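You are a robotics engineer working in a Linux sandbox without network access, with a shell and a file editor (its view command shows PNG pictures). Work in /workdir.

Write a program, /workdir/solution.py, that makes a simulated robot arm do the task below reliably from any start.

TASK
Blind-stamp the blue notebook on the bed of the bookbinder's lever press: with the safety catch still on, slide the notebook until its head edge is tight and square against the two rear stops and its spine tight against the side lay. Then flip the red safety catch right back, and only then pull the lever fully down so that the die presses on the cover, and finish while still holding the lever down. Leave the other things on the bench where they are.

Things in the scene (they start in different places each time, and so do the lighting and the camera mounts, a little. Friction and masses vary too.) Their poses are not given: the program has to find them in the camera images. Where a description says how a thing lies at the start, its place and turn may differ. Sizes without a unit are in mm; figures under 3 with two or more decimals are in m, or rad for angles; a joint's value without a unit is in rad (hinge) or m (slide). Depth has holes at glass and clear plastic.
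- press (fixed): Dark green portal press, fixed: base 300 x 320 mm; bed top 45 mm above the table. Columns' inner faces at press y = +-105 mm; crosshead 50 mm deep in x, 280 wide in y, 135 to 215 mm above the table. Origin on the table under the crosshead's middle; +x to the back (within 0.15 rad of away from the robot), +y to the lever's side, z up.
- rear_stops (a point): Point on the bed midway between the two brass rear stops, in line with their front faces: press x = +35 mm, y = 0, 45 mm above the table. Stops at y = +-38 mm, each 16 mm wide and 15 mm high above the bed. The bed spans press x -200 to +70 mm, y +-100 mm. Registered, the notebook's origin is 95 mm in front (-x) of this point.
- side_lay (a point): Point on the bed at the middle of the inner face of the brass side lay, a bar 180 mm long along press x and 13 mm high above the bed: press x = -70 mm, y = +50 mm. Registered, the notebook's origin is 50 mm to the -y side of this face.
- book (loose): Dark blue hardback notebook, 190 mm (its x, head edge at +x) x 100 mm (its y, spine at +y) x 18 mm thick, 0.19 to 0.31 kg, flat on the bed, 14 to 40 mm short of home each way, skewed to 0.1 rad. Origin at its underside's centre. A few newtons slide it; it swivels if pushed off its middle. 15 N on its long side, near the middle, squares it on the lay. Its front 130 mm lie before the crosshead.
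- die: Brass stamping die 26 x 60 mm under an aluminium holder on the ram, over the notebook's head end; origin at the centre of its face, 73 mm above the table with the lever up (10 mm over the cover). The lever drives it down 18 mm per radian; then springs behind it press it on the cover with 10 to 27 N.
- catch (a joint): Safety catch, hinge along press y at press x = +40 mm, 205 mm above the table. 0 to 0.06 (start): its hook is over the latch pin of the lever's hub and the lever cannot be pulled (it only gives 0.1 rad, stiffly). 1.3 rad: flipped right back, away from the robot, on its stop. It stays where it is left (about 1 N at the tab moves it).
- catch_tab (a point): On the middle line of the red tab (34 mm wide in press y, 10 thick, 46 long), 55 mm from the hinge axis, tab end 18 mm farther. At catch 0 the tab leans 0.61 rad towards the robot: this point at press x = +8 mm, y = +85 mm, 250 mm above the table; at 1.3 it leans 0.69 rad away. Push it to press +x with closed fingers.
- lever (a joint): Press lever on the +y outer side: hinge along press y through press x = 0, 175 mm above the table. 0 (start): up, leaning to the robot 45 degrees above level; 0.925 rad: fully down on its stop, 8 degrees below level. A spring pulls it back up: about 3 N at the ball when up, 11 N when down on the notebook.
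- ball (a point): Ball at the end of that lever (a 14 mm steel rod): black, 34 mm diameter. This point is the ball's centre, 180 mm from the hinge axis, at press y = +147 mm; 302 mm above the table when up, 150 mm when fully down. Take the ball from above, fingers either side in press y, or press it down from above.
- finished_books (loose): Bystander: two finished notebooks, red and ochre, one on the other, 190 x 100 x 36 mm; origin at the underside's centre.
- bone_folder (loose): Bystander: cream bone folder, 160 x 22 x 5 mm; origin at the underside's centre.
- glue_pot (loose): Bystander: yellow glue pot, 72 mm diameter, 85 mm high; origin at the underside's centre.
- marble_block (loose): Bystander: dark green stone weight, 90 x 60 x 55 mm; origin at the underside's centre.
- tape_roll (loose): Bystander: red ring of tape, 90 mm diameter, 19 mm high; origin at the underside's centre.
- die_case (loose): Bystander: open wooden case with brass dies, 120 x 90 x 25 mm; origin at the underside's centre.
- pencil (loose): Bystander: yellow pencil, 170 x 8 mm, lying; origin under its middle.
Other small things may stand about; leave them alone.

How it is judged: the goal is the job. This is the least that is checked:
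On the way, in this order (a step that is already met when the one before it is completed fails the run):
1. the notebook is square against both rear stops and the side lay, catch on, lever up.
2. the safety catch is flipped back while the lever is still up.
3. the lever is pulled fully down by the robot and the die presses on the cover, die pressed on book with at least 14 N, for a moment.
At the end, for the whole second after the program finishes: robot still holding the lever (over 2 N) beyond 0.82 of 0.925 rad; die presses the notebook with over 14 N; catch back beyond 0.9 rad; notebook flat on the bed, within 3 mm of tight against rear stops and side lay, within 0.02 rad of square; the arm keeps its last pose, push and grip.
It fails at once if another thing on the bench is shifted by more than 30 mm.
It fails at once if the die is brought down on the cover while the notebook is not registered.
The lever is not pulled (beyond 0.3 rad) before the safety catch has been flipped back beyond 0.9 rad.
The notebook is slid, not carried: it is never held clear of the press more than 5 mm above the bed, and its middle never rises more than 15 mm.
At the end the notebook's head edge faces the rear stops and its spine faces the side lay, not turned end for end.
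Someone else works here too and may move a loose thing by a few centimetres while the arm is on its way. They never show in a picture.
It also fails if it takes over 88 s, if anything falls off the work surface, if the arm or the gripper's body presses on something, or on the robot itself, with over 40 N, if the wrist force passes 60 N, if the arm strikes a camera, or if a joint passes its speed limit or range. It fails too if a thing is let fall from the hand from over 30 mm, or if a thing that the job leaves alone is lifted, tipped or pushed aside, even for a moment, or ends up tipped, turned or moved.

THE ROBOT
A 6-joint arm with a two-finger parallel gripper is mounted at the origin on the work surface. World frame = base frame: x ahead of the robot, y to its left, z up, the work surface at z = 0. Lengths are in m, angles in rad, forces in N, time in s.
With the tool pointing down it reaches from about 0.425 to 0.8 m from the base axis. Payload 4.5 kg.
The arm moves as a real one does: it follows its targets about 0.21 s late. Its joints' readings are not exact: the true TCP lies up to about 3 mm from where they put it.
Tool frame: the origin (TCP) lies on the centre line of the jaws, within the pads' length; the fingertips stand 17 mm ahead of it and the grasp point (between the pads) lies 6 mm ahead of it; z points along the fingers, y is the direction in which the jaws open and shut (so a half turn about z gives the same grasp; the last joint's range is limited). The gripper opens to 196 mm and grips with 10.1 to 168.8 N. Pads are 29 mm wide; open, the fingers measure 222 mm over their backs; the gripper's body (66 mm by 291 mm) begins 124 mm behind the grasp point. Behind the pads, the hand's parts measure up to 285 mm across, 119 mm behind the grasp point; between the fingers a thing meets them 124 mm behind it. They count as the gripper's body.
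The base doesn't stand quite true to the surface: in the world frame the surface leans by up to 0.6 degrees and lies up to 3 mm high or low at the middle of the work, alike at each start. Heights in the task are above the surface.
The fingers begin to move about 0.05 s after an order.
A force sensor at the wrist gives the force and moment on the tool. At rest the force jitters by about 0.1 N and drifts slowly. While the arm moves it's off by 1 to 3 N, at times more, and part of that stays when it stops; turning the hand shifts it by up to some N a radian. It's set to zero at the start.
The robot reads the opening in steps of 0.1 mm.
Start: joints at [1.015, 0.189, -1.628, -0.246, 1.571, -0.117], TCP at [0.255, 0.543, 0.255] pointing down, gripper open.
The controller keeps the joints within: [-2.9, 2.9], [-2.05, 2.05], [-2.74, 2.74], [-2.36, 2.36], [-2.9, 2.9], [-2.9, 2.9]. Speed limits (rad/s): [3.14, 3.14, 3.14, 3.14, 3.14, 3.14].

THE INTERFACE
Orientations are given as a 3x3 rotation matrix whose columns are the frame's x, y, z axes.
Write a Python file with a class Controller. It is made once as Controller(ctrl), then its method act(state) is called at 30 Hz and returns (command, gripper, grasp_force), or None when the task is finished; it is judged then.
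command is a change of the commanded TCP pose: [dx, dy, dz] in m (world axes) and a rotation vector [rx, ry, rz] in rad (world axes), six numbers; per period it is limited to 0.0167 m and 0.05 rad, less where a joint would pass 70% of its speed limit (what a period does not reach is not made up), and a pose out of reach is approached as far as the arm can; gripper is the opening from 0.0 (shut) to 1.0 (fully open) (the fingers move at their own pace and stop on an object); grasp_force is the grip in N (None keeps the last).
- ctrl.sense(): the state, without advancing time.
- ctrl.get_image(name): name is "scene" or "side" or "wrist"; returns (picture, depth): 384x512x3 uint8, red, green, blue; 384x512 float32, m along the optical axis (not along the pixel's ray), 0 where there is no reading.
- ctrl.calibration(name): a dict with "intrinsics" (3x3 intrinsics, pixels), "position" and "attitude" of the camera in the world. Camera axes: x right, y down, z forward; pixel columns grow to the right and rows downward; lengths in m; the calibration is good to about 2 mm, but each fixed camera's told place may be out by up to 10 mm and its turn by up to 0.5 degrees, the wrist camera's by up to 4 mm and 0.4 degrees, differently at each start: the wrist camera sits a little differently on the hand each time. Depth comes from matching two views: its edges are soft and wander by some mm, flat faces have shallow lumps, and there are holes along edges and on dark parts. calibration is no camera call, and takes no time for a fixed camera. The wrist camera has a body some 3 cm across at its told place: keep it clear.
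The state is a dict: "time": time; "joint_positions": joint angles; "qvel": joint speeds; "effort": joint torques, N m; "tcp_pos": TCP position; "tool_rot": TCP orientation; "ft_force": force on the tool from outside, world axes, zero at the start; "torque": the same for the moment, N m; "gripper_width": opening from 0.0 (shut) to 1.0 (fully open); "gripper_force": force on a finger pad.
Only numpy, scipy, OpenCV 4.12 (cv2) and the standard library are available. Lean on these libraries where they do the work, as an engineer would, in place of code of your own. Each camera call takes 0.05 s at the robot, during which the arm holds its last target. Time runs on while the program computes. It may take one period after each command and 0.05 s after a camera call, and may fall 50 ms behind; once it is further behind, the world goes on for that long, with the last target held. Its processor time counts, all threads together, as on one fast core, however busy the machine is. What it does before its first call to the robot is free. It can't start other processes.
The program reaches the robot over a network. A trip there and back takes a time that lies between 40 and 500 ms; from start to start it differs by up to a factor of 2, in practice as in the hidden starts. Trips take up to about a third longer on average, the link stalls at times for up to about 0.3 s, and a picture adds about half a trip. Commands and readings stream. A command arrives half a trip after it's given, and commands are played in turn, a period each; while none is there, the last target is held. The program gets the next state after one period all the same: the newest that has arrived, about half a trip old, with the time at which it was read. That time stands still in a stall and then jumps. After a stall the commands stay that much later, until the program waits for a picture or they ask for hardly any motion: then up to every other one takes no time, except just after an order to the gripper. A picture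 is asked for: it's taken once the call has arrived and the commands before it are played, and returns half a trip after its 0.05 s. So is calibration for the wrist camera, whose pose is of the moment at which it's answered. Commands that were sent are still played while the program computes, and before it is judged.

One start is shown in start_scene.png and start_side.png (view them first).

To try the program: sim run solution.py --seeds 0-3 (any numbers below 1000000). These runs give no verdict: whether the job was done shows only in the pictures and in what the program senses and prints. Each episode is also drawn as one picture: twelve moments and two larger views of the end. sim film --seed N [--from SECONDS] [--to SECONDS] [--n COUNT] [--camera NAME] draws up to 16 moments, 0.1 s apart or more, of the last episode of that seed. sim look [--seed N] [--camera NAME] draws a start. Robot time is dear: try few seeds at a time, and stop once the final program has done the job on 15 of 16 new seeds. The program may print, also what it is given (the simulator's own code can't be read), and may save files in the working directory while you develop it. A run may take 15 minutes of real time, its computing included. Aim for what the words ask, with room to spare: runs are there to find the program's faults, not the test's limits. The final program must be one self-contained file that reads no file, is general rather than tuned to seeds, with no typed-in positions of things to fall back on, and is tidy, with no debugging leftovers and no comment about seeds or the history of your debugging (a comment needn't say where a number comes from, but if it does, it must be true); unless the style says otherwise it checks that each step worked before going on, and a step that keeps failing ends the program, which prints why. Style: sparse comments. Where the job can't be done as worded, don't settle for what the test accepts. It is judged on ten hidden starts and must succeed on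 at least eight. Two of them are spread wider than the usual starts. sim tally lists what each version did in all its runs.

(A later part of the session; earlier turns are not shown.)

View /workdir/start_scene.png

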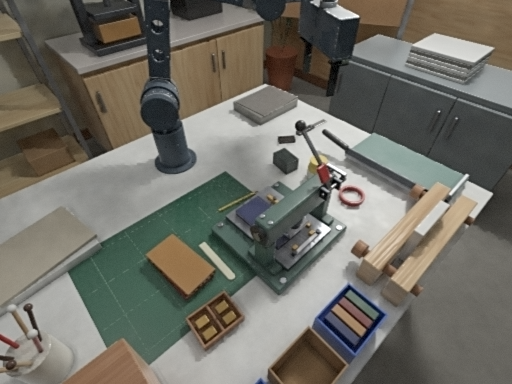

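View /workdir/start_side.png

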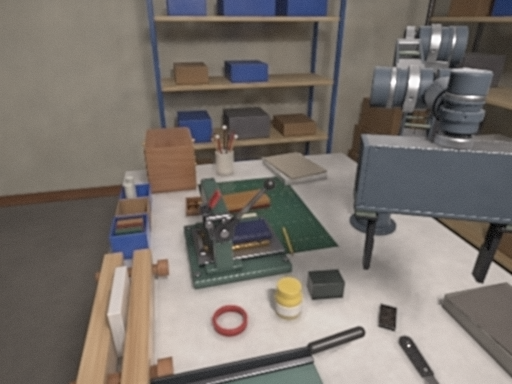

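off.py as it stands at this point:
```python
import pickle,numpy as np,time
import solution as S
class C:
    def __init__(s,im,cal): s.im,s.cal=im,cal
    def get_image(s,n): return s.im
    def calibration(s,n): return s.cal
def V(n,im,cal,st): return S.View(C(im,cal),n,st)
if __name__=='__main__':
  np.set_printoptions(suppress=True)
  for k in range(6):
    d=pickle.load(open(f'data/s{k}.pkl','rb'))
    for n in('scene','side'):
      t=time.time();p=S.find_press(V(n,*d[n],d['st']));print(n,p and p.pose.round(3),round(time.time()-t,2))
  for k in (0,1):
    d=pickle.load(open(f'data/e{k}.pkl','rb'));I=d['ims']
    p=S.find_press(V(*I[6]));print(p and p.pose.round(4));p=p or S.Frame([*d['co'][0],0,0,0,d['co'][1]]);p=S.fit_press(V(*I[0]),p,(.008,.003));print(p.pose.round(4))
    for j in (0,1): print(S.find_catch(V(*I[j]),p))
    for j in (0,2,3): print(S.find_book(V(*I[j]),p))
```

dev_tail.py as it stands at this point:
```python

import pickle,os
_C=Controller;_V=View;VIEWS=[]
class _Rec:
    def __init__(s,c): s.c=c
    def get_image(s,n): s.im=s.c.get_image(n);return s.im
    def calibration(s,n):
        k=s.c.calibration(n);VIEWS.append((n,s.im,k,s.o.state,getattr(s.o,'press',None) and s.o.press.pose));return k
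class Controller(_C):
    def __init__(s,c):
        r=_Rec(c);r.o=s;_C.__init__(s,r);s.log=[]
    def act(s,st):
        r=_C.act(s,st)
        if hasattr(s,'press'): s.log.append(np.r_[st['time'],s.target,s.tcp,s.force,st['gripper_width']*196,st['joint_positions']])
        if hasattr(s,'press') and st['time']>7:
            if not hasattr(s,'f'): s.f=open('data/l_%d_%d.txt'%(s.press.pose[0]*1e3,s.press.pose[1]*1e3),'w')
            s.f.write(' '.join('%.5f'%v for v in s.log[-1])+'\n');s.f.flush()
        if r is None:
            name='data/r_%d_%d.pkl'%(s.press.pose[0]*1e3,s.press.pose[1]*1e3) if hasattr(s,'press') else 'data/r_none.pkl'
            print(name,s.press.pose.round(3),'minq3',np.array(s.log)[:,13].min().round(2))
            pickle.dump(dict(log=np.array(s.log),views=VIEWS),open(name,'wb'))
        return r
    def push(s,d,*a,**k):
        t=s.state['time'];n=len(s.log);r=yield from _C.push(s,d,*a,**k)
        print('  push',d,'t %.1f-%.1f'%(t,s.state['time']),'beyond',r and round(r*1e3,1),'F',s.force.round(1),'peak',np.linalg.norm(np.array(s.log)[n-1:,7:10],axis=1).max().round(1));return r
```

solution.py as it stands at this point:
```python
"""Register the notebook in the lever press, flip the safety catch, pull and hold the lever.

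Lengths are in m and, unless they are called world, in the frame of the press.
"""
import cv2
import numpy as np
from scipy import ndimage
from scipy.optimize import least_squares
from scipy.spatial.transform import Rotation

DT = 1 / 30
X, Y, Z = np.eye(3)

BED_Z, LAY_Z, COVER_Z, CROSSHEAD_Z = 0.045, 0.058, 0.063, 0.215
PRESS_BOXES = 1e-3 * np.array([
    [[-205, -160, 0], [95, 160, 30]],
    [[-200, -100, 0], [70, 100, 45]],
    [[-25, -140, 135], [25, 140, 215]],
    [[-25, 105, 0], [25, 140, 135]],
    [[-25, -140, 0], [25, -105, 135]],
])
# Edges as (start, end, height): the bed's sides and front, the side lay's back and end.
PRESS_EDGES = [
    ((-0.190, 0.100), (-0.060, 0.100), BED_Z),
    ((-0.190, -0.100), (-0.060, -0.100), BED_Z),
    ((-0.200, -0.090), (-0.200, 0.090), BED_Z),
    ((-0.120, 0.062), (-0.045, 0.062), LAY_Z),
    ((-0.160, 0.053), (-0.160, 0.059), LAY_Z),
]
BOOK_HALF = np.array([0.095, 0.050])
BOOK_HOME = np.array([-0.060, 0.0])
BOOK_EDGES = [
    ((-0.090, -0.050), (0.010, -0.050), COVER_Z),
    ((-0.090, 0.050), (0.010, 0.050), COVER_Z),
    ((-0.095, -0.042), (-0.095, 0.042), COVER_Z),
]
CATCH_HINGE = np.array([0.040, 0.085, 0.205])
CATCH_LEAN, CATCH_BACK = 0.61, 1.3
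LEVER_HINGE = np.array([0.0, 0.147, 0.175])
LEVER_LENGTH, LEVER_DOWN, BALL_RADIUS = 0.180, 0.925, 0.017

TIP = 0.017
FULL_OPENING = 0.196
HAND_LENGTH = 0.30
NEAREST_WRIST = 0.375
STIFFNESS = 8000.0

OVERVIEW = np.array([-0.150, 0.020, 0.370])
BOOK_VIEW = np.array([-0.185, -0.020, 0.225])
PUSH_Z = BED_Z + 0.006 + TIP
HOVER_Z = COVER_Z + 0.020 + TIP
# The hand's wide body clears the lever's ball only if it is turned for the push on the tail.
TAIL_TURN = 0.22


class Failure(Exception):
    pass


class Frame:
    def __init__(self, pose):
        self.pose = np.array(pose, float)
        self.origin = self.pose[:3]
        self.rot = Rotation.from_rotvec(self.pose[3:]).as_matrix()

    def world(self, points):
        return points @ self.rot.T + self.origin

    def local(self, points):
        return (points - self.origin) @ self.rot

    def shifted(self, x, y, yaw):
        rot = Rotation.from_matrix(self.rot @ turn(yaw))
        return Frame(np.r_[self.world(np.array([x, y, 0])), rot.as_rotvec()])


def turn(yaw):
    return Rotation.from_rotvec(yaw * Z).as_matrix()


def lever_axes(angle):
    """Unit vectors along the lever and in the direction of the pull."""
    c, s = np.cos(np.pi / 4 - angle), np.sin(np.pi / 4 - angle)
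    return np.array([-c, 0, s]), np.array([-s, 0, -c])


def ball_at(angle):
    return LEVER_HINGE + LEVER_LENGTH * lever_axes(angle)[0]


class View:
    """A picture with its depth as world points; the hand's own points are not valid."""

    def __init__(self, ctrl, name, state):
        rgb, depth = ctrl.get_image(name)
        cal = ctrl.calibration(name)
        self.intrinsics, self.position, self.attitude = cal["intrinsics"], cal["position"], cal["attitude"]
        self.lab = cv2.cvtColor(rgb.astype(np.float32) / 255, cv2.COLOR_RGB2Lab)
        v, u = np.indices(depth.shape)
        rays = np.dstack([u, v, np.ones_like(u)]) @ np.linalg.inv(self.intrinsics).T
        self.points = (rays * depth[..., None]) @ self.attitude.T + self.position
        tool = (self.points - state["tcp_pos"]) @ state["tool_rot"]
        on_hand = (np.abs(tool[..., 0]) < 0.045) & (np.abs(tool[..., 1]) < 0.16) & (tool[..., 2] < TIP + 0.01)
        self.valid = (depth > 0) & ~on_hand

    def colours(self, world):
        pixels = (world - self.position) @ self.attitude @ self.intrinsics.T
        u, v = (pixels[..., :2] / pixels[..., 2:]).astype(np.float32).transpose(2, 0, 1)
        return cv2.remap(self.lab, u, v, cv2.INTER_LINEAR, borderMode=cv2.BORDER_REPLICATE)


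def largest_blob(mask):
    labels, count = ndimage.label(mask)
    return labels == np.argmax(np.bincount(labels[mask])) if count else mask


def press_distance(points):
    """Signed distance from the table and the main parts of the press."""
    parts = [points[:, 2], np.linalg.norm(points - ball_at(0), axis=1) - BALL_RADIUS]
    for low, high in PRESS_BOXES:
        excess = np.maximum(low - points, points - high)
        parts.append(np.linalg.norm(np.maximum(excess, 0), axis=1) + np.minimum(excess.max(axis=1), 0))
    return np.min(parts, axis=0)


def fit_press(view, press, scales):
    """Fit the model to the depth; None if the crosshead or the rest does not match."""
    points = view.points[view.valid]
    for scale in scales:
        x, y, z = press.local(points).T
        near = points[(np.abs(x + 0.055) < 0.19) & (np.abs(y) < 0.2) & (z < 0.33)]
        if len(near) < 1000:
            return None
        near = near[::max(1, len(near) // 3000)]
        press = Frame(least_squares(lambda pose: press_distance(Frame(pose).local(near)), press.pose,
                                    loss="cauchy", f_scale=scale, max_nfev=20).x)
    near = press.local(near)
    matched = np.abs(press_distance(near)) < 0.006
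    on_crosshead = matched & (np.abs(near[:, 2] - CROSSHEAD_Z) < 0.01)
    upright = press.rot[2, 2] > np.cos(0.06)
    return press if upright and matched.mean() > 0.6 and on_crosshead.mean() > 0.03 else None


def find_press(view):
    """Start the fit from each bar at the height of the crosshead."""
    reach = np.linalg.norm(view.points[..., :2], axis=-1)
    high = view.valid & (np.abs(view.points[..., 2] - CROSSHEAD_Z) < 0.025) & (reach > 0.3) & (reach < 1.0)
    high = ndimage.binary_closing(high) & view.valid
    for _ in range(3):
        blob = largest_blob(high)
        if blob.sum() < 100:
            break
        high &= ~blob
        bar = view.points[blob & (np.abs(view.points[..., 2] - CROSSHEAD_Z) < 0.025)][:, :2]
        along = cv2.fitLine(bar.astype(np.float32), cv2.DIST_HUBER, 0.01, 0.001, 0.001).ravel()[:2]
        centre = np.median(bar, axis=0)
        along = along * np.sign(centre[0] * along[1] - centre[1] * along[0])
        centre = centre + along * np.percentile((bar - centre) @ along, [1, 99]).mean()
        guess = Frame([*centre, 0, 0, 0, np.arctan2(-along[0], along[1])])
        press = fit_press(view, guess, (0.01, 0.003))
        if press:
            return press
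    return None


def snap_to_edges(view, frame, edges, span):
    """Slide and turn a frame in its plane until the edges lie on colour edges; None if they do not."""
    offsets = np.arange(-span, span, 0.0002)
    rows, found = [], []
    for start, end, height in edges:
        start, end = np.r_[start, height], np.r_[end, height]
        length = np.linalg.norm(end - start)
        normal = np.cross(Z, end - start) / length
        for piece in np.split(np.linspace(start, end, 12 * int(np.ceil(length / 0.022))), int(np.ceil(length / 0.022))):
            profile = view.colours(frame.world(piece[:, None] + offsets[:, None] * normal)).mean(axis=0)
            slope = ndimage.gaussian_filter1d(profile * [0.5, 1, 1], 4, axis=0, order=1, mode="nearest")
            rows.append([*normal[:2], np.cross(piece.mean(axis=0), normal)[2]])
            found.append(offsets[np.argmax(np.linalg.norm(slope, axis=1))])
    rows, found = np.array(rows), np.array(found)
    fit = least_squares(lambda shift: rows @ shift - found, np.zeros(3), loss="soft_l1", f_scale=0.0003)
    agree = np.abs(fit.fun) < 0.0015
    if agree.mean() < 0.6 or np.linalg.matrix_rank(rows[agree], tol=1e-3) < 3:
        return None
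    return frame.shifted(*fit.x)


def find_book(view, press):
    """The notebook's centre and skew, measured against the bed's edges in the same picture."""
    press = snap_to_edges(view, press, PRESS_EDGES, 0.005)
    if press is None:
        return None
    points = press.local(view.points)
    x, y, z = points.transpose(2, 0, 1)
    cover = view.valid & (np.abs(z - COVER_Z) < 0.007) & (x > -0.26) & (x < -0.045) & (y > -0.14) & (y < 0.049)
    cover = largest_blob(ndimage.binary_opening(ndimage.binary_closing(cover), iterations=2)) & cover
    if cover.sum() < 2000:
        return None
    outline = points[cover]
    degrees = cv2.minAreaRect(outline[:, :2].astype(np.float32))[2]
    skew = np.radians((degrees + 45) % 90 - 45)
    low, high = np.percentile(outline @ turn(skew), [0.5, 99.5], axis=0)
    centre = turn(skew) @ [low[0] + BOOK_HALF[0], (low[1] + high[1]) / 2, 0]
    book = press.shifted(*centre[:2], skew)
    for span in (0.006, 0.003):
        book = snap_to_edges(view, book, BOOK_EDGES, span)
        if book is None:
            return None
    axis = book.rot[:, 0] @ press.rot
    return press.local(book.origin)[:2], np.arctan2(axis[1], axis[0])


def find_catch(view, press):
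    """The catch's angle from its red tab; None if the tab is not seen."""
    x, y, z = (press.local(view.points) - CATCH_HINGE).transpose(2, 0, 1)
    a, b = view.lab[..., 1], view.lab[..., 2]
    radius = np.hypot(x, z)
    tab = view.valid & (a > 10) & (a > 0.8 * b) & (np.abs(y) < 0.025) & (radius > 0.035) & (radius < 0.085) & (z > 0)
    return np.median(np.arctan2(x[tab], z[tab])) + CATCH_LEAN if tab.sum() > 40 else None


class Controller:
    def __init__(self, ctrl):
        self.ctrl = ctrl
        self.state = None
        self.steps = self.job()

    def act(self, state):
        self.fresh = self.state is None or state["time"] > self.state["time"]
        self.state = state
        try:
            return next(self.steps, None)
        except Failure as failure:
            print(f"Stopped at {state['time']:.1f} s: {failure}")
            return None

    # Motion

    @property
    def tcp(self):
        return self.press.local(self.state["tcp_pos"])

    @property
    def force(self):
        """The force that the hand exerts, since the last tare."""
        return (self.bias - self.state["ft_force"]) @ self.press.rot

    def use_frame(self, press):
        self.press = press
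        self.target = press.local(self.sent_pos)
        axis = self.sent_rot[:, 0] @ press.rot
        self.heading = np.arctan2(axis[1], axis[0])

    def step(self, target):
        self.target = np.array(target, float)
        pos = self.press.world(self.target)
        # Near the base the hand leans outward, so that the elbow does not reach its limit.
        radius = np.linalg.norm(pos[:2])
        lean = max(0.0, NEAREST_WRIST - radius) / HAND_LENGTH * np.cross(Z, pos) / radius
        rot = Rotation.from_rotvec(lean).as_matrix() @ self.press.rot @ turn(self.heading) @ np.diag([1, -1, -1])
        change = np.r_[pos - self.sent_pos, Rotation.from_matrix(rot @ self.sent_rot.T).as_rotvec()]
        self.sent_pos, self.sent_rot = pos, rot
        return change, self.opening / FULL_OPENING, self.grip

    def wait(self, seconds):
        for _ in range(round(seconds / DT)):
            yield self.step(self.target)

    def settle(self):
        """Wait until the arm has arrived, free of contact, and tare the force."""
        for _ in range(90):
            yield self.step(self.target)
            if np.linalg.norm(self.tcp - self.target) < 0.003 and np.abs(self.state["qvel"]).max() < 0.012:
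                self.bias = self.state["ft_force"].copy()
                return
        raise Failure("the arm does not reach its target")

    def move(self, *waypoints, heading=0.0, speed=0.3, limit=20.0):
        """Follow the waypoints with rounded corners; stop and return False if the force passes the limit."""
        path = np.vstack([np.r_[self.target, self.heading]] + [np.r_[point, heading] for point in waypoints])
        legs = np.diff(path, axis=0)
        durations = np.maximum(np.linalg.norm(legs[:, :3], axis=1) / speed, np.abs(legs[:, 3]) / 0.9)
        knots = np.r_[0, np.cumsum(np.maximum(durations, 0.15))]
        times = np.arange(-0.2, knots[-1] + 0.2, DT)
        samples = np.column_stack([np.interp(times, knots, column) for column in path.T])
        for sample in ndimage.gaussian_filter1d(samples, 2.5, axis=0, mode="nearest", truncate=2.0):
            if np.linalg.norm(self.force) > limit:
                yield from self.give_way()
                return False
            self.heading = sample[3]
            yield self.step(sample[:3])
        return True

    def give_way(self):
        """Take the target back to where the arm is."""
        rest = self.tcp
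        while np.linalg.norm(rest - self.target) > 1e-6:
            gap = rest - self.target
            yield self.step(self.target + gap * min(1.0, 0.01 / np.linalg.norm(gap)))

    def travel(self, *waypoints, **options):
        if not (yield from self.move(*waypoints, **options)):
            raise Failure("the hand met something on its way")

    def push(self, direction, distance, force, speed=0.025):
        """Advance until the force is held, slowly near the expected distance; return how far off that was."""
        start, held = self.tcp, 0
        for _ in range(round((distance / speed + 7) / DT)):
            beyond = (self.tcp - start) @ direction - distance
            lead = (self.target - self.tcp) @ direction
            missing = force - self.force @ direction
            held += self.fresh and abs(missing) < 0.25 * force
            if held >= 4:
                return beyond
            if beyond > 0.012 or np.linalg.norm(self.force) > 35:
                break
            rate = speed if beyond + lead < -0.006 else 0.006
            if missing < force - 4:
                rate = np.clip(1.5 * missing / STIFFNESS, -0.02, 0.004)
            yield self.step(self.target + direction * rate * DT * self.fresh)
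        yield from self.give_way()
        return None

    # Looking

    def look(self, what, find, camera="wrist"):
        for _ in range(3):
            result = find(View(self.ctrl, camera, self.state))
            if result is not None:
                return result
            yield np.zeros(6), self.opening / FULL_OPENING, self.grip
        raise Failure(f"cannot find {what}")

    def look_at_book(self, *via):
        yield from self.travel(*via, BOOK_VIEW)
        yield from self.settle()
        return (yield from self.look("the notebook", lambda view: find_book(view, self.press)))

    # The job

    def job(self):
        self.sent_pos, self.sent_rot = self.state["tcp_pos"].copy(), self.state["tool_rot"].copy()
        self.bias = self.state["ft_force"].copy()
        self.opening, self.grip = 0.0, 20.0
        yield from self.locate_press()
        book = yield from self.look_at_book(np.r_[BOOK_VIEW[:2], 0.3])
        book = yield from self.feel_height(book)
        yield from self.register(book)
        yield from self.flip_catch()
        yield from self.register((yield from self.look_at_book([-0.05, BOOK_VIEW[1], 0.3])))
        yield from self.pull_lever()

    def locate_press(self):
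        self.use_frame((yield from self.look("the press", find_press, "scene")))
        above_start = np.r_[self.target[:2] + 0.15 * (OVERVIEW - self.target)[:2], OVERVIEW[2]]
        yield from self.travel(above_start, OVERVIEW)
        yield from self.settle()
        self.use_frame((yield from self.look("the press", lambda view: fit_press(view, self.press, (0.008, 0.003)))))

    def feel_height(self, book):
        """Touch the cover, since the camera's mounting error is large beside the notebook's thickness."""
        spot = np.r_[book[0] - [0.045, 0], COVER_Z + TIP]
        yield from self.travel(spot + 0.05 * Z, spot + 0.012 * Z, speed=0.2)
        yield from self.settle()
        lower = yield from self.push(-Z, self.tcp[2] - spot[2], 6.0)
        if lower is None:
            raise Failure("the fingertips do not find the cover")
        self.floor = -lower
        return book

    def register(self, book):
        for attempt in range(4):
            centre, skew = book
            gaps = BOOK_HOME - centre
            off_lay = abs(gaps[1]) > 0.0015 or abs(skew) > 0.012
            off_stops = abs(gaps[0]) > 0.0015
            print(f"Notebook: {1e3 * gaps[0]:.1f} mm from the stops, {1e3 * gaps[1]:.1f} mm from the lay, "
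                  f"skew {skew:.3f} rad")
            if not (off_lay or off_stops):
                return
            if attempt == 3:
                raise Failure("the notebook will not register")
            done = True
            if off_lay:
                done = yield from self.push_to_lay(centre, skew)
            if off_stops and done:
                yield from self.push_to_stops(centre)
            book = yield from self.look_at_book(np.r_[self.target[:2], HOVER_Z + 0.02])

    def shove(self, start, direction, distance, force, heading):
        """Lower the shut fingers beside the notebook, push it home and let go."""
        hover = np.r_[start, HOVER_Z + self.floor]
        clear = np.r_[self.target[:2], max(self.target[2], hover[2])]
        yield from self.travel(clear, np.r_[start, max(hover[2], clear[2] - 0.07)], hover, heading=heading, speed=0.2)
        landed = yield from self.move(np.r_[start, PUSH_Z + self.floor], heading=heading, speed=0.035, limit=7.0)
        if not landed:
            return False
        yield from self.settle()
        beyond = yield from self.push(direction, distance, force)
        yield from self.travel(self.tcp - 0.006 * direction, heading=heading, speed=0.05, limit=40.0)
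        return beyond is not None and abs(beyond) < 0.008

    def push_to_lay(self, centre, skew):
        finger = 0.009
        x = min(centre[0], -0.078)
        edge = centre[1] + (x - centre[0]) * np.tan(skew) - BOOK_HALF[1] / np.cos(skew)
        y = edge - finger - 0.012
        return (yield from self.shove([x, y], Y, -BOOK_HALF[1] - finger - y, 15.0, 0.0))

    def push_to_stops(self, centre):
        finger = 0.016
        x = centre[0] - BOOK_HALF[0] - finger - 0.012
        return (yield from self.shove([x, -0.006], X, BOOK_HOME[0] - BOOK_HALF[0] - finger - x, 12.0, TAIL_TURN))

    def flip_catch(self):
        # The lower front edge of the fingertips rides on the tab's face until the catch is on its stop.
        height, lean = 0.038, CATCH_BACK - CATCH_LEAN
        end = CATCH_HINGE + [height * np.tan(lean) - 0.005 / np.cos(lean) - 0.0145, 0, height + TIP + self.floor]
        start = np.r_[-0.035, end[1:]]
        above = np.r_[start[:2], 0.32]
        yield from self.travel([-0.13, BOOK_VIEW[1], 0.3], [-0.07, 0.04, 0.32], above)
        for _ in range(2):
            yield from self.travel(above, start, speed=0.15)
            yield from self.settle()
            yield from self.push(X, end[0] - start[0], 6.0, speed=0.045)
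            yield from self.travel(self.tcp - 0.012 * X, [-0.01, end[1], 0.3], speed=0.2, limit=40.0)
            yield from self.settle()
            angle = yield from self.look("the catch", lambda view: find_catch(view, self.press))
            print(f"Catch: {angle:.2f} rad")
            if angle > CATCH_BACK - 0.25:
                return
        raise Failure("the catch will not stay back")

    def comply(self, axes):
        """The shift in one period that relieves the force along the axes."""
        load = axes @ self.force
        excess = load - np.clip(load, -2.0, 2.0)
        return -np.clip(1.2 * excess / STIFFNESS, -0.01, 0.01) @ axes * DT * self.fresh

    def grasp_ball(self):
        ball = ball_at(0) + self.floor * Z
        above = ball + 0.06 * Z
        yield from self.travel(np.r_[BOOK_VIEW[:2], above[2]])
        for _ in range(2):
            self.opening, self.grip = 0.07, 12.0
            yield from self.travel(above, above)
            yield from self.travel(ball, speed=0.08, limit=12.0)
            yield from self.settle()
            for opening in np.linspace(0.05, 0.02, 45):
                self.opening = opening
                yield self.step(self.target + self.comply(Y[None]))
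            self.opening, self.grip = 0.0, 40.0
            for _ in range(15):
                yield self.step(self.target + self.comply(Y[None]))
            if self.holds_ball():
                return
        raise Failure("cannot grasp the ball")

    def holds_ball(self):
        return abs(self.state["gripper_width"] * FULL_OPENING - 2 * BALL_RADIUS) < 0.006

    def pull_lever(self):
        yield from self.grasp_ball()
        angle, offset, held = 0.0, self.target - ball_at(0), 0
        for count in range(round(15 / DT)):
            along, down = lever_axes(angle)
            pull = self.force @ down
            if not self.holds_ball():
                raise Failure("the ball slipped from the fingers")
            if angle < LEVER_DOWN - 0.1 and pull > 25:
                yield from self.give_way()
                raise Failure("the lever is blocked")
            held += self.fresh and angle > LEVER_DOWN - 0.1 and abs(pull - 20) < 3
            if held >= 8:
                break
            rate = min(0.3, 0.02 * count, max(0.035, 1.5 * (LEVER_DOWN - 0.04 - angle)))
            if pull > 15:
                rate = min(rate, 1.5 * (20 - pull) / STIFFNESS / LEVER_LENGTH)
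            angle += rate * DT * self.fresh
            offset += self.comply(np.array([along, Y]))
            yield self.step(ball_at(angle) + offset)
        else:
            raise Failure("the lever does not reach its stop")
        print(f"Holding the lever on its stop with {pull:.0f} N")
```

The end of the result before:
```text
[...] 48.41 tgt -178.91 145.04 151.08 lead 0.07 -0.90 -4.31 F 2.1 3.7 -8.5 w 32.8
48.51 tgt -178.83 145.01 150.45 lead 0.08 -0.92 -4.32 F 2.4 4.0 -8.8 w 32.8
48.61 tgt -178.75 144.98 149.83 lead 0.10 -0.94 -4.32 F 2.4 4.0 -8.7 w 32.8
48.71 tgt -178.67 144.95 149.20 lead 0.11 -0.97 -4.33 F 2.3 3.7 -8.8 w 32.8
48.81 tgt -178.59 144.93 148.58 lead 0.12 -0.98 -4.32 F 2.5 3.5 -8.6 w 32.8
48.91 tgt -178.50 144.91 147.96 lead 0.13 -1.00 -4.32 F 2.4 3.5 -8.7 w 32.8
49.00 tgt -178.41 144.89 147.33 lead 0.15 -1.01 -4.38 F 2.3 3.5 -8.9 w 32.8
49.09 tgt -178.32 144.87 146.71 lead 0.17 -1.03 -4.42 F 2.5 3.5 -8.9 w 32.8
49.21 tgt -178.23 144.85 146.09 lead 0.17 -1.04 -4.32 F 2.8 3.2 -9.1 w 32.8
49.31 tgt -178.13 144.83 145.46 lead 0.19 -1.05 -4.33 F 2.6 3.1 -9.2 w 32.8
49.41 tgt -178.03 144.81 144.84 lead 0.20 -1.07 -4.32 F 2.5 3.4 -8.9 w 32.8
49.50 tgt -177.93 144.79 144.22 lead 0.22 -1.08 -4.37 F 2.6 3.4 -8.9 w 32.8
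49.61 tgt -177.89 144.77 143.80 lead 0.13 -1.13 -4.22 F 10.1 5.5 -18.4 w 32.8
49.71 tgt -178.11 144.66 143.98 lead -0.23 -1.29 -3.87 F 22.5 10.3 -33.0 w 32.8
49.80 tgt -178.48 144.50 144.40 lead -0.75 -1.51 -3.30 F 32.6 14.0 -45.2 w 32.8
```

```bash
cd /workdir; python3 - <<'E'
s=open('solution.py').read()
def between(a,b,new):
    global s
    i=s.index(a);j=s.index(b,i) if b else len(s);s=s[:i]+new+s[j:]
s=s.replace("STIFFNESS = 8000.0\n","# The arm is stiff and late, so contacts are made at a creep and force errors are worked off slowly.\nCREEP = 0.003\nSPEED_PER_NEWTON = 0.00015\n")
s=s.replace("BOOK_VIEW = np.array([-0.185, -0.020, 0.225])","# With the hand low, its wide body passes the lever's ball only at this y or less, or turned.\nCLEAR_Y = -0.035\nTAIL_TURN = 0.22\nBOOK_VIEW = np.array([-0.185, CLEAR_Y, 0.225])")
between("# The hand's wide body clears","\n\nclass Failure","")
between("    def push(self","    # Looking",'''    def push(self, direction, distance, force, speed=0.025):
        """Advance until the force is reached, creeping near the expected distance.

        Returns how far beyond that distance it happened, or None if it did not.
        """
        start = self.tcp
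        for _ in range(round((distance / speed + 9) / DT)):
            beyond = (self.tcp - start) @ direction - distance
            pressure = self.force @ direction
            if pressure >= force:
                return beyond
            if beyond > 0.01 or np.linalg.norm(self.force) > 30:
                break
            rate = speed if (self.target - start) @ direction < distance - 0.0065 else CREEP
            if pressure > 4:
                rate = min(CREEP, SPEED_PER_NEWTON * (force + 4 - pressure))
            yield self.step(self.target + direction * rate * DT * self.fresh)
        return None

    def back_off(self, direction):
        """Release a contact at once."""
        yield self.step(self.tcp - 0.003 * direction)
        yield from self.wait(0.1)

    def comply(self, axes):
        """The shift in one period that relieves the force along the axes."""
        load = axes @ self.force
        excess = load - np.clip(load, -2.0, 2.0)
        return -SPEED_PER_NEWTON * excess @ axes * DT * self.fresh

''')
between("    def look_at_book",None,'''    def look_at_book(self, *via):
        yield from self.travel(*via, BOOK_VIEW)
        yield from self.settle()
        return (yield from self.look("the notebook", lambda view: find_book(view, self.press)))

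    # The job

    def job(self):
        self.sent_pos, self.sent_rot = self.state["tcp_pos"].copy(), self.state["tool_rot"].copy()
        self.bias = self.state["ft_force"].copy()
        self.opening, self.grip = 0.0, 20.0
        # Where touch finds things, less where the wrist camera saw them.
        self.touch = np.zeros(3)

        yield from self.locate_press()
        yield from self.feel_height()
        yield from self.register()
        yield from self.flip_catch()
        yield from self.grasp_ball()
        book = find_book(View(self.ctrl, "wrist", self.state), self.press)
        if book is None or any(misplaced(book, 0.003, 0.025)):
            yield from self.release_ball()
            yield from self.register()
            yield from self.grasp_ball()
        yield from self.pull_lever()

    def locate_press(self):
        self.use_frame((yield from self.look("the press", find_press, ("scene", "side"))))
        above_start = np.r_[self.target[:2] + 0.15 * (OVERVIEW - self.target)[:2], OVERVIEW[2]]
        yield from self.travel(above_start, OVERVIEW)
        yield from self.settle()
        self.use_frame((yield from self.look("the press", lambda view: fit_press(view, self.press, (0.008, 0.003)))))

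    def feel_height(self):
        """Touch the cover, since the camera's mounting error is large beside the notebook's thickness."""
        for _ in range(3):
            centre, _ = yield from self.look_at_book(np.r_[BOOK_VIEW[:2], min(self.target[2], 0.3)])
            spot = np.array([min(centre[0], -0.08), min(centre[1], CLEAR_Y), COVER_Z + TIP])
            yield from self.travel(spot + 0.06 * Z, spot + 0.01 * Z, speed=0.2)
            yield from self.settle()
            lower = yield from self.push(-Z, self.tcp[2] - spot[2], 3.0)
            yield from self.back_off(-Z)
            yield from self.travel(spot + 0.03 * Z, limit=35.0)
            if lower is not None:
                self.touch[2] = -lower
                return
        raise Failure("the fingertips do not find the cover")

    def register(self):
        for attempt in range(5):
            book = centre, skew = yield from self.look_at_book()
            gaps = 1e3 * (BOOK_HOME - centre)
            print(f"Notebook: {gaps[0]:.1f} mm from the stops, {gaps[1]:.1f} mm from the lay, skew {skew:.3f} rad")
            off_stops, off_lay = misplaced(book, 0.0015, 0.012)
            if not (off_stops or off_lay):
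                return
            if attempt == 4:
                raise Failure("the notebook will not register")
            on_lay = (yield from self.push_to_lay(centre, skew)) if off_lay else True
            if off_stops and on_lay:
                yield from self.push_to_stops(centre)

    def shove(self, start, axis, end, force, heading):
        """Lower the shut fingers beside the notebook, push it home along the axis and let go."""
        def at(height):
            return np.r_[start, height + TIP] + self.touch

        direction, hover = np.eye(3)[axis], at(COVER_Z + 0.02)
        approach = np.r_[hover[:2], max(hover[2], self.target[2] - 0.07)]
        yield from self.travel(approach, hover, at(COVER_Z + 0.003), heading=heading, speed=0.2)
        yield from self.settle()
        # Pass the level of the cover slowly, in case the notebook has been moved under the fingers.
        beyond = None
        if (yield from self.move(at(COVER_Z - 0.004), heading=heading, speed=0.005, limit=4.0)):
            yield from self.travel(at(BED_Z + 0.005), heading=heading, speed=0.03)
            yield from self.settle()
            beyond = yield from self.push(direction, end + self.touch[axis] - self.tcp[axis], force)
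            yield from self.back_off(direction)
        yield from self.travel(self.target - 0.008 * direction, hover, heading=heading, speed=0.15, limit=35.0)
        if beyond is None or abs(beyond) > 0.008:
            return False
        self.touch[axis] += beyond
        return True

    def push_to_lay(self, centre, skew):
        finger = 0.012
        x = min(centre[0], -0.078)
        edge = centre[1] + (x - centre[0]) * np.tan(skew) - BOOK_HALF[1] / np.cos(skew)
        return (yield from self.shove([x, edge - finger - 0.011], 1, BOOK_HOME[1] - BOOK_HALF[1] - finger, 13.0, 0.0))

    def push_to_stops(self, centre):
        finger = 0.016
        x = centre[0] - BOOK_HALF[0] - finger - 0.011
        return (yield from self.shove([x, -0.006], 0, BOOK_HOME[0] - BOOK_HALF[0] - finger, 8.0, TAIL_TURN))

    def flip_catch(self):
        # The lower front edge of the fingertips rides on the tab's face until the catch is on its stop.
        height, lean = 0.038, CATCH_BACK - CATCH_LEAN
        reach = height * np.tan(lean) - TAB_HALF / np.cos(lean) - PAD_HALF
        end = CATCH_HINGE + [reach, 0, height + TIP] + self.touch
        start, above = np.r_[-0.035, end[1:]], np.array([-0.035, end[1], 0.32])
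        way = [[-0.13, CLEAR_Y, 0.3], [-0.07, 0.04, 0.32]]
        for _ in range(3):
            yield from self.travel(*way, above, start, speed=0.25)
            yield from self.settle()
            yield from self.push(X, end[0] - self.tcp[0], 4.5, speed=0.045)
            yield from self.back_off(X)
            yield from self.travel(self.target - 0.012 * X, [-0.01, end[1], 0.3], speed=0.2, limit=35.0)
            yield from self.settle()
            angle = yield from self.look("the catch", lambda view: find_catch(view, self.press))
            print(f"Catch: {angle:.2f} rad")
            if angle > CATCH_BACK - 0.2:
                return
            way = []
        raise Failure("the catch will not stay back")

    def holds_ball(self):
        return abs(self.state["gripper_width"] * FULL_OPENING - 2 * BALL_RADIUS) < 0.003

    def grasp_ball(self):
        ball = ball_at(0) + self.touch
        above = ball + 0.06 * Z
        for _ in range(2):
            self.opening, self.grip = 0.07, 12.0
            yield from self.travel(np.r_[self.target[:2], above[2]], above, speed=0.25)
            yield from self.travel(ball, speed=0.08, limit=12.0)
            yield from self.settle()
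            # Close lightly and let the hand centre itself on the ball before gripping.
            for _ in range(round(5 / DT)):
                self.opening = max(0.02, self.opening - 0.04 * DT)
                yield self.step(self.target + 2 * self.comply(Y[None]))
                if self.holds_ball() and abs(self.force[1]) < 4:
                    self.opening, self.grip = 0.0, 40.0
                    yield from self.wait(0.5)
                    return
        raise Failure("cannot grasp the ball")

    def release_ball(self):
        self.opening = 0.07
        yield from self.wait(0.8)
        yield from self.travel(self.target + 0.06 * Z, speed=0.15)
        self.opening, self.grip = 0.0, 20.0
        yield from self.travel(np.r_[BOOK_VIEW[:2], self.target[2]])

    def pull_lever(self):
        angle, offset, spring = 0.0, self.target - ball_at(0), None
        for count in range(round(16 / DT)):
            along, down = lever_axes(angle)
            pull, to_go = self.force @ down, LEVER_LENGTH * (LEVER_DOWN - angle)
            if not self.holds_ball():
                raise Failure("the ball slipped from the fingers")
            if spring is None and to_go < 0.004:
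                spring = pull
            if spring is not None and pull > spring + 5:
                break
            if np.linalg.norm(self.force) > 35:
                yield from self.back_off(down)
                raise Failure("the lever is blocked")
            speed = min(0.05, 0.0015 * count, max(CREEP / 2, 2 * (to_go - 0.002)))
            angle += speed / LEVER_LENGTH * DT * self.fresh
            offset += self.comply(np.array([along, Y]))
            yield self.step(ball_at(angle) + offset)
        else:
            raise Failure("the lever does not reach its stop")
        yield from self.wait(0.6)
        pull = self.force @ down
        if not self.holds_ball() or pull < spring:
            raise Failure("the lever is not held on its stop")
        print(f"Holding the lever on its stop at {angle:.2f} rad with {pull:.0f} N")
''')
s=s.replace('''    def look(self, what, find, camera="wrist"):
        for _ in range(3):
''','''    def look(self, what, find, cameras=("wrist",)):
        for camera in cameras * 3:
''')
between("    def give_way","    def travel","")
s=s.replace("                yield from self.give_way()\n                return False","                yield from self.back_off(self.force / np.linalg.norm(self.force))\n                return False")
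s=s.replace('''        yield self.step(self.tcp - 0.003 * direction)
''','''        gap = self.tcp - 0.003 * direction - self.target
        count = int(np.ceil(np.linalg.norm(gap) / 0.008))
        for _ in range(count):
            yield self.step(self.target + gap / count)
''')
s=s.replace("TIP = 0.017\n","TIP, PAD_HALF = 0.017, 0.0145\n").replace("CATCH_LEAN, CATCH_BACK = 0.61, 1.3","CATCH_LEAN, CATCH_BACK, TAB_HALF = 0.61, 1.3, 0.005")
between("PUSH_Z =","\n\nclass Failure","")
s=s.replace('''def find_catch(''','''def misplaced(book, gap_limit, skew_limit):
    """Whether the notebook is off the rear stops, and whether it is off the side lay."""
    centre, skew = book
    gaps = np.abs(BOOK_HOME - centre)
    return gaps[0] > gap_limit, gaps[1] > gap_limit or abs(skew) > skew_limit


def find_catch(''')
open('solution.py','w').write(s)
t=open('dev_tail.py').read()
t=t.replace("st['joint_positions']])","st['joint_positions'],Rotation.from_matrix(s.press.rot.T@st['tool_rot']).as_rotvec()])")
t+='''    def pull_lever(s):
        print('  check at ball',find_book(View(_Rec2(),'wrist',s.state),s.press),'touch',(s.touch*1e3).round(1),'t',s.state['time']) if 0 else print('  touch',(s.touch*1e3).round(1),'t',s.state['time'],'ball y',round(s.target[1]*1e3,1))
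        yield from _C.pull_lever(s)
_fb=find_book
def find_book(v,p):
    r=_fb(v,p);print('  book',r and ((r[0]-BOOK_HOME)*1e3).round(1),r and round(r[1],3));return r
'''
open('dev_tail.py','w').write(t)
E
cat > clr.py <<'E'
import pickle,sys,numpy as np
from scipy.spatial.transform import Rotation as R
import solution as S
for f in sys.argv[1:]:
    L=pickle.load(open(f,'rb'))['log'];out=[]
    y=np.linspace(-.14,.14,57);cross=np.array([[-.027,a,z] for a in y for z in np.linspace(.135,.215,9)])
    rod=np.array([S.LEVER_HINGE+r*S.lever_axes(0)[0] for r in np.linspace(0,.17,30)])
    end=np.where(L[:,10]>60)[0];end=end[end>200];end=end[0] if len(end) else len(L)
    for name,P,rad in (('ball',S.ball_at(0)[None],.017),('rod',rod,.007),('cross',cross,0)):
        d=[]
        for r in L[:end]:
            Q=(P-r[4:7])@R.from_rotvec(r[17:20]).as_matrix();e=np.maximum(np.array([-.033,-.1455,-.27])-Q,Q-[.033,.1455,-.113])
            d.append(np.linalg.norm(np.maximum(e,0),axis=1).min()-rad)
        out.append('%s %.0f@%.1f'%(name,min(d)*1e3,L[np.argmin(d),0]))
    F=np.linalg.norm(L[:,7:10],axis=1);pk=[(round(L[i,0],1),round(F[i])) for i in range(len(F)) if F[i]>12 and F[i]==F[max(0,i-30):i+30].max()]
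    print(f,*out,' '.join('%.1fs:%dN'%p for p in pk))
E
rm data/l_*; cat solution.py dev_tail.py > dev.py; sim run dev.py --seeds 0-2; python3 clr.py data/r_*
```

```text
seed 0: ran (63.62 s, 0.53 s of it while the program computed)
  peaks (forces smoothed over 0.04 s; joint_speed as a share of its limit): {'wrist_N': 26.28, 'joint_speed': 0.37}
  printed:
      book [-17.1 -16. ] 0.042
      push [-0. -0. -1.] t 8.4-11.8 beyond 1.8 F [ 1.6 -0.1 -3.1] peak 3.3
      book [-16.8 -16.1] 0.043
    Notebook: 16.8 mm from the stops, 16.1 mm from the lay, skew 0.043 rad
      push [0. 1. 0.] t 19.1-24.3 beyond -1.1 F [-0.3 13.4  0.5] peak 13.0
      push [1. 0. 0.] t 30.4-34.3 beyond 1.2 F [ 8.4  0.2 -6.6] peak 9.5
      book [-0.1  0.1] -0.005
    Notebook: 0.1 mm from the stops, -0.1 mm from the lay, skew -0.005 rad
      push [1. 0. 0.] t 39.0-39.7 beyond -67.9 F [ 4.7  0.7 -2.9] peak 1.0
    Catch: 0.24 rad
      push [1. 0. 0.] t 42.8-47.3 beyond 0.9 F [ 4.9  0.2 -1.7] peak 4.1
    Catch: 1.20 rad
      book [-0.2  1. ] 0.001
      touch [ 1.2 -1.1 -1.8] t 53.3417 ball y 145.9
    Holding the lever on its stop at 0.93 rad with 24 N
    data/r_570_-14.pkl [ 0.571 -0.014 -0.     0.011  0.005 -0.151] minq3 -2.64
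seed 1: ran (61.25 s, 0.57 s of it while the program computed)
  peaks (forces smoothed over 0.04 s; joint_speed as a share of its limit): {'wrist_N': 25.95, 'joint_speed': 0.34}
  printed:
      book [-25.1 -27.9] -0.017
      push [-0. -0. -1.] t 7.8-11.2 beyond 2.0 F [ 1.6 -0.4 -3.9] peak 3.1
      book [-24.7 -28. ] -0.016
    Notebook: 24.7 mm from the stops, 28.0 mm from the lay, skew -0.016 rad
      push [0. 1. 0.] t 18.5-23.4 beyond -3.2 F [-0.3 13.2  0.3] peak 13.0
      push [1. 0. 0.] t 29.1-32.9 beyond 1.1 F [ 8.6  0.3 -7.3] peak 10.0
      book [-0.2  0.6] 0.002
    Notebook: 0.2 mm from the stops, -0.6 mm from the lay, skew 0.002 rad
      push [1. 0. 0.] t 37.6-38.2 beyond -69.6 F [ 5.9  0.2 -3.9] peak 0.9
    Catch: 0.20 rad
      push [1. 0. 0.] t 41.2-45.0 beyond -0.1 F [ 5.1  0.4 -1.3] peak 4.9
    Catch: 1.20 rad
      book [-0.3  0.9] -0.006
      touch [ 1.1 -3.2 -2. ] t 50.85 ball y 143.8
    Holding the lever on its stop at 0.94 rad with 23 N
    data/r_625_39.pkl [ 0.625  0.039 -0.     0.005  0.006  0.128] minq3 -2.51
seed 2: ran (65.05 s, 0.47 s of it while the program computed)
  peaks (forces smoothed over 0.04 s; joint_speed as a share of its limit): {'wrist_N': 24.82, 'joint_speed': 0.35}
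  printed:
      book [-28.5 -33.2] 0.041
      push [-0. -0. -1.] t 8.1-10.7 beyond -0.6 F [ 1.9  0.  -3.4] peak 3.4
      book [-28.1 -33.2] 0.041
    Notebook: 28.1 mm from the stops, 33.2 mm from the lay, skew 0.041 rad
      push [0. 1. 0.] t 17.8-24.6 beyond 2.3 F [-1.2 13.   0. ] peak 12.9
      push [1. 0. 0.] t 30.5-35.1 beyond 1.6 F [ 8.4  0.4 -7.2] peak 9.7
      book [-0.5 -0.6] 0.011
    Notebook: 0.5 mm from the stops, 0.6 mm from the lay, skew 0.011 rad
      push [1. 0. 0.] t 40.0-40.6 beyond -68.6 F [ 5.5  0.4 -4.3] peak 1.0
    Catch: 0.19 rad
      push [1. 0. 0.] t 43.5-47.8 beyond -0.3 F [ 4.8  0.6 -1.2] peak 4.7
    Catch: 1.18 rad
      book [-0.3  0. ] -0.001
      touch [1.6 2.3 0.6] t 53.6417 ball y 149.3
    Holding the lever on its stop at 0.94 rad with 22 N
    data/r_623_3.pkl [ 0.623  0.004 -0.003  0.001  0.005 -0.135] minq3 -2.53
seed 0 drawn, picture: /workdir/pics/film_13_0.png
seed 1 drawn, picture: /workdir/pics/film_13_1.png
seed 2 drawn, picture: /workdir/pics/film_13_2.png
3 run
data/r_570_-14.pkl ball 19@13.1 rod 28@12.6 cross 17@15.8 24.5s:14N 34.4s:17N 54.2s:12N 62.1s:26N
data/r_623_3.pkl ball 19@11.8 rod 29@11.7 cross 27@14.5 24.6s:13N 35.2s:15N 54.1s:19N 63.7s:25N
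data/r_625_39.pkl ball 19@12.4 rod 29@12.2 cross 24@15.1 23.5s:13N 33.0s:15N 51.4s:15N 59.8s:26N
```

```bash
cd /workdir; cat > ed.py <<'E'
import pickle,sys,numpy as np,cv2
import solution as S
from off import V
np.set_printoptions(suppress=True,linewidth=200)
ls=S.least_squares
def spy(f,x,**k):
    r=ls(f,x,**k)
    if len(x)==3: print('    ',(r.fun*1e3).round(1))
    return r
S.least_squares=spy
T=[]
for f in sys.argv[1:]:
    row=[]
    vs=pickle.load(open(f,'rb'))['views']
    for j in (3,4,-1):
        n,im,cal,st,p=vs[j];v=V(n,im,cal,st);p=S.Frame(p);print(f,j,S.find_book(v,p))
        g=np.mgrid[0:480,0:540];P=np.dstack([-.02-g[0]*.0004-.0,.108-g[1]*.0004,0*g[0]+.063])
        row.append(np.uint8(np.clip(cv2.cvtColor(v.colours(p.world(P)),cv2.COLOR_Lab2BGR)*255,0,255)))
    T.append(np.hstack(row))
cv2.imwrite('a.png',np.vstack(T))
E
python3 ed.py data/r_*
```

View /workdir/a.png

```text
     [ 0.2  0.3  0.4  0.3  0.4  0.3 -1.8 -1.7 -1.8 -1.5 -1.2 -1.3  0.   0.1  0.   0.1 -0.  -0.1 -0.1 -0.2 -0.1  0.1  0.2  0.1  0.2  0.2]
     [-0.2 -1.2 -1.7  0.3 -0.1  0.8 -0.   0.3  0.1  0.1  0.1  0.  -0.  -0.1]
     [-0.2 -1.2 -1.6  0.4 -0.   0.8 -0.   0.2  0.2 -0.   0.1  0.   0.  -0.2]
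data/r_570_-14.pkl 3 (array([-0.07678626, -0.01610786]), np.float64(0.04301412412627404))
     [ 0.4  0.3  0.3  0.2  0.3  0.2 -1.8 -1.7 -1.7 -1.6 -1.3 -1.2  0.1 -0.   0.1 -0.   0.   0.1 -0.  -0.1 -0.   0.   0.1  0.2  0.3 -0.1]
     [-0.4 -1.  -1.1  0.  -0.2  0.4  0.2  0.3  0.2  0.2  0.1  0.  -0.  -0.1]
     [-0.3 -0.9 -1.   0.  -0.2  0.5  0.3  0.2  0.2  0.2  0.   0.  -0.  -0. ]
data/r_570_-14.pkl 4 (array([-0.06010674,  0.00011344]), np.float64(-0.004832591439927102))
     [ 0.   0.7  0.7  0.5  0.5  1.  -1.6 -1.5 -1.5 -1.5 -1.5 -1.4 -0.   0.2  0.2  0.2 -0.1 -0.1  0.1 -0.1 -0.  -0.1  0.1  0.2  0.2 -0.7]
     [ 0.4  0.5  0.5  5.7  5.5 -0.6 -1.1 -0.5 -0.5 -0.7  0.1  0.1 -0.2  0. ]
     [ 0.3  0.6  0.7  0.7  1.  -0.7 -1.  -0.5 -0.5 -0.4  0.1  0.1 -0.2  0. ]
data/r_570_-14.pkl -1 (array([-0.06020244,  0.00100815]), np.float64(0.001049156423896094))
     [ 0.5  0.5  0.4  0.5  0.2  0.1 -1.1 -1.1 -0.8 -0.5 -0.4 -0.5  0.1  0.2 -0.1  0.  -0.1 -0.2 -0.3 -0.2  1.4  0.1 -0.   0.1  0.2  0. ]
     [-1.3 -0.6 -0.6 -0.6 -0.7  0.3  0.8  1.   1.2  1.3  0.1  0.1 -0.2  0. ]
     [-1.2 -0.6 -0.6 -0.6 -0.9  0.4  0.8  1.   1.2  1.3  0.2 -0.1 -0.3  0.1]
data/r_623_3.pkl 3 (array([-0.08806684, -0.03316687]), np.float64(0.041193687825626095))
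     [ 0.7  0.8  0.6  0.5  0.4  0.  -0.9 -0.8 -0.8 -0.7 -0.4 -0.6  0.2 -0.1 -0.3  0.2  0.1 -0.1 -0.2  0.   1.1  0.1  0.2  0.   0.1 -0.2]
     [-1.5 -0.9 -0.4 -1.4 -1.2  0.5  0.9  0.8  1.   0.8  0.1 -0.1 -0.1  0.1]
     [-0.5 -0.9 -0.3 -1.4 -1.2  0.3  0.7  0.9  1.   1.   0.1 -0.1 -0.   0. ]
data/r_623_3.pkl 4 (array([-0.06052245, -0.00056631]), np.float64(0.010580749593430859))
     [ 0.2  0.2  0.9  0.8  0.8  0.5 -0.6 -0.4 -0.3 -0.4 -0.2 -0.1  0.1  0.1 -0.  -0.1 -0.2  0.1  0.1 -0.   0.3  0.  -0.2  0.3 -0.6 -0.5]
     [ 0.9  0.8  0.8  1.1  1.1 -1.1 -1.  -0.8 -0.9 -0.9 -0.   0.1 -0.1  0. ]
     [ 0.7  0.8  0.8  1.   1.  -1.1 -0.8 -0.8 -0.8 -0.8 -0.   0.2 -0.2  0. ]
data/r_623_3.pkl -1 (array([-0.06025821,  0.0000304 ]), np.float64(-0.0008495677113439572))
     [ 0.2  0.3  0.3  0.2  0.3  0.2 -2.4 -2.3 -1.9 -2.  -1.7 -1.6  0.2  0.1 -0.  -0.1  0.   0.1  0.  -0.1 -0.1  0.2  0.1  0.2  0.3 -0.1]
     [-0.1 -1.2 -0.9 -0.8 -0.7  0.1  0.6  0.7  0.4  0.7  0.  -0.1 -0.1  0.2]
     [-0.1 -1.1 -0.9 -0.9 -0.7  0.1  0.5  0.7  0.5  0.7  0.   0.  -0.2  0.2]
data/r_625_39.pkl 3 (array([-0.08468462, -0.02797177]), np.float64(-0.01599363324816456))
     [ 0.2  0.3  0.2  0.1  0.3  0.4 -2.2 -2.1 -2.  -2.1 -1.7 -1.6  0.2  0.4  0.1 -0.2 -0.3  0.  -0.1  0.1 -0.   0.2  0.3  0.2  0.3 -0.2]
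     [-0.1 -1.2 -1.2 -1.2 -0.9  0.3  0.6  0.4  0.4  0.5 -0.1 -0.1 -0.   0.2]
     [-0.  -1.4 -1.2 -1.  -0.8  0.4  0.6  0.4  0.4  0.4 -0.2  0.  -0.   0.2]
data/r_625_39.pkl 4 (array([-0.06015149,  0.00056572]), np.float64(0.0015616034543827978))
     [-0.   0.3  0.7  0.6  0.5  0.8 -2.2 -1.9 -2.1 -1.8 -1.9 -1.8  0.1  0.2  0.1  0.1  0.   0.1 -0.2 -0.1 -0.2 -0.1  0.3  0.2  0.5 -0.1]
     [ 0.3  4.3  0.7  0.4  1.4 -0.7 -0.7 -0.5 -0.8 -0.4  0.1  0.1 -0.2  0. ]
     [ 0.4  0.8  0.7  0.5  1.1 -0.8 -0.8 -0.5 -0.7 -0.5  0.   0.  -0.  -0. ]
data/r_625_39.pkl -1 (array([-0.06029247,  0.00087808]), np.float64(-0.005513150239792306))
```

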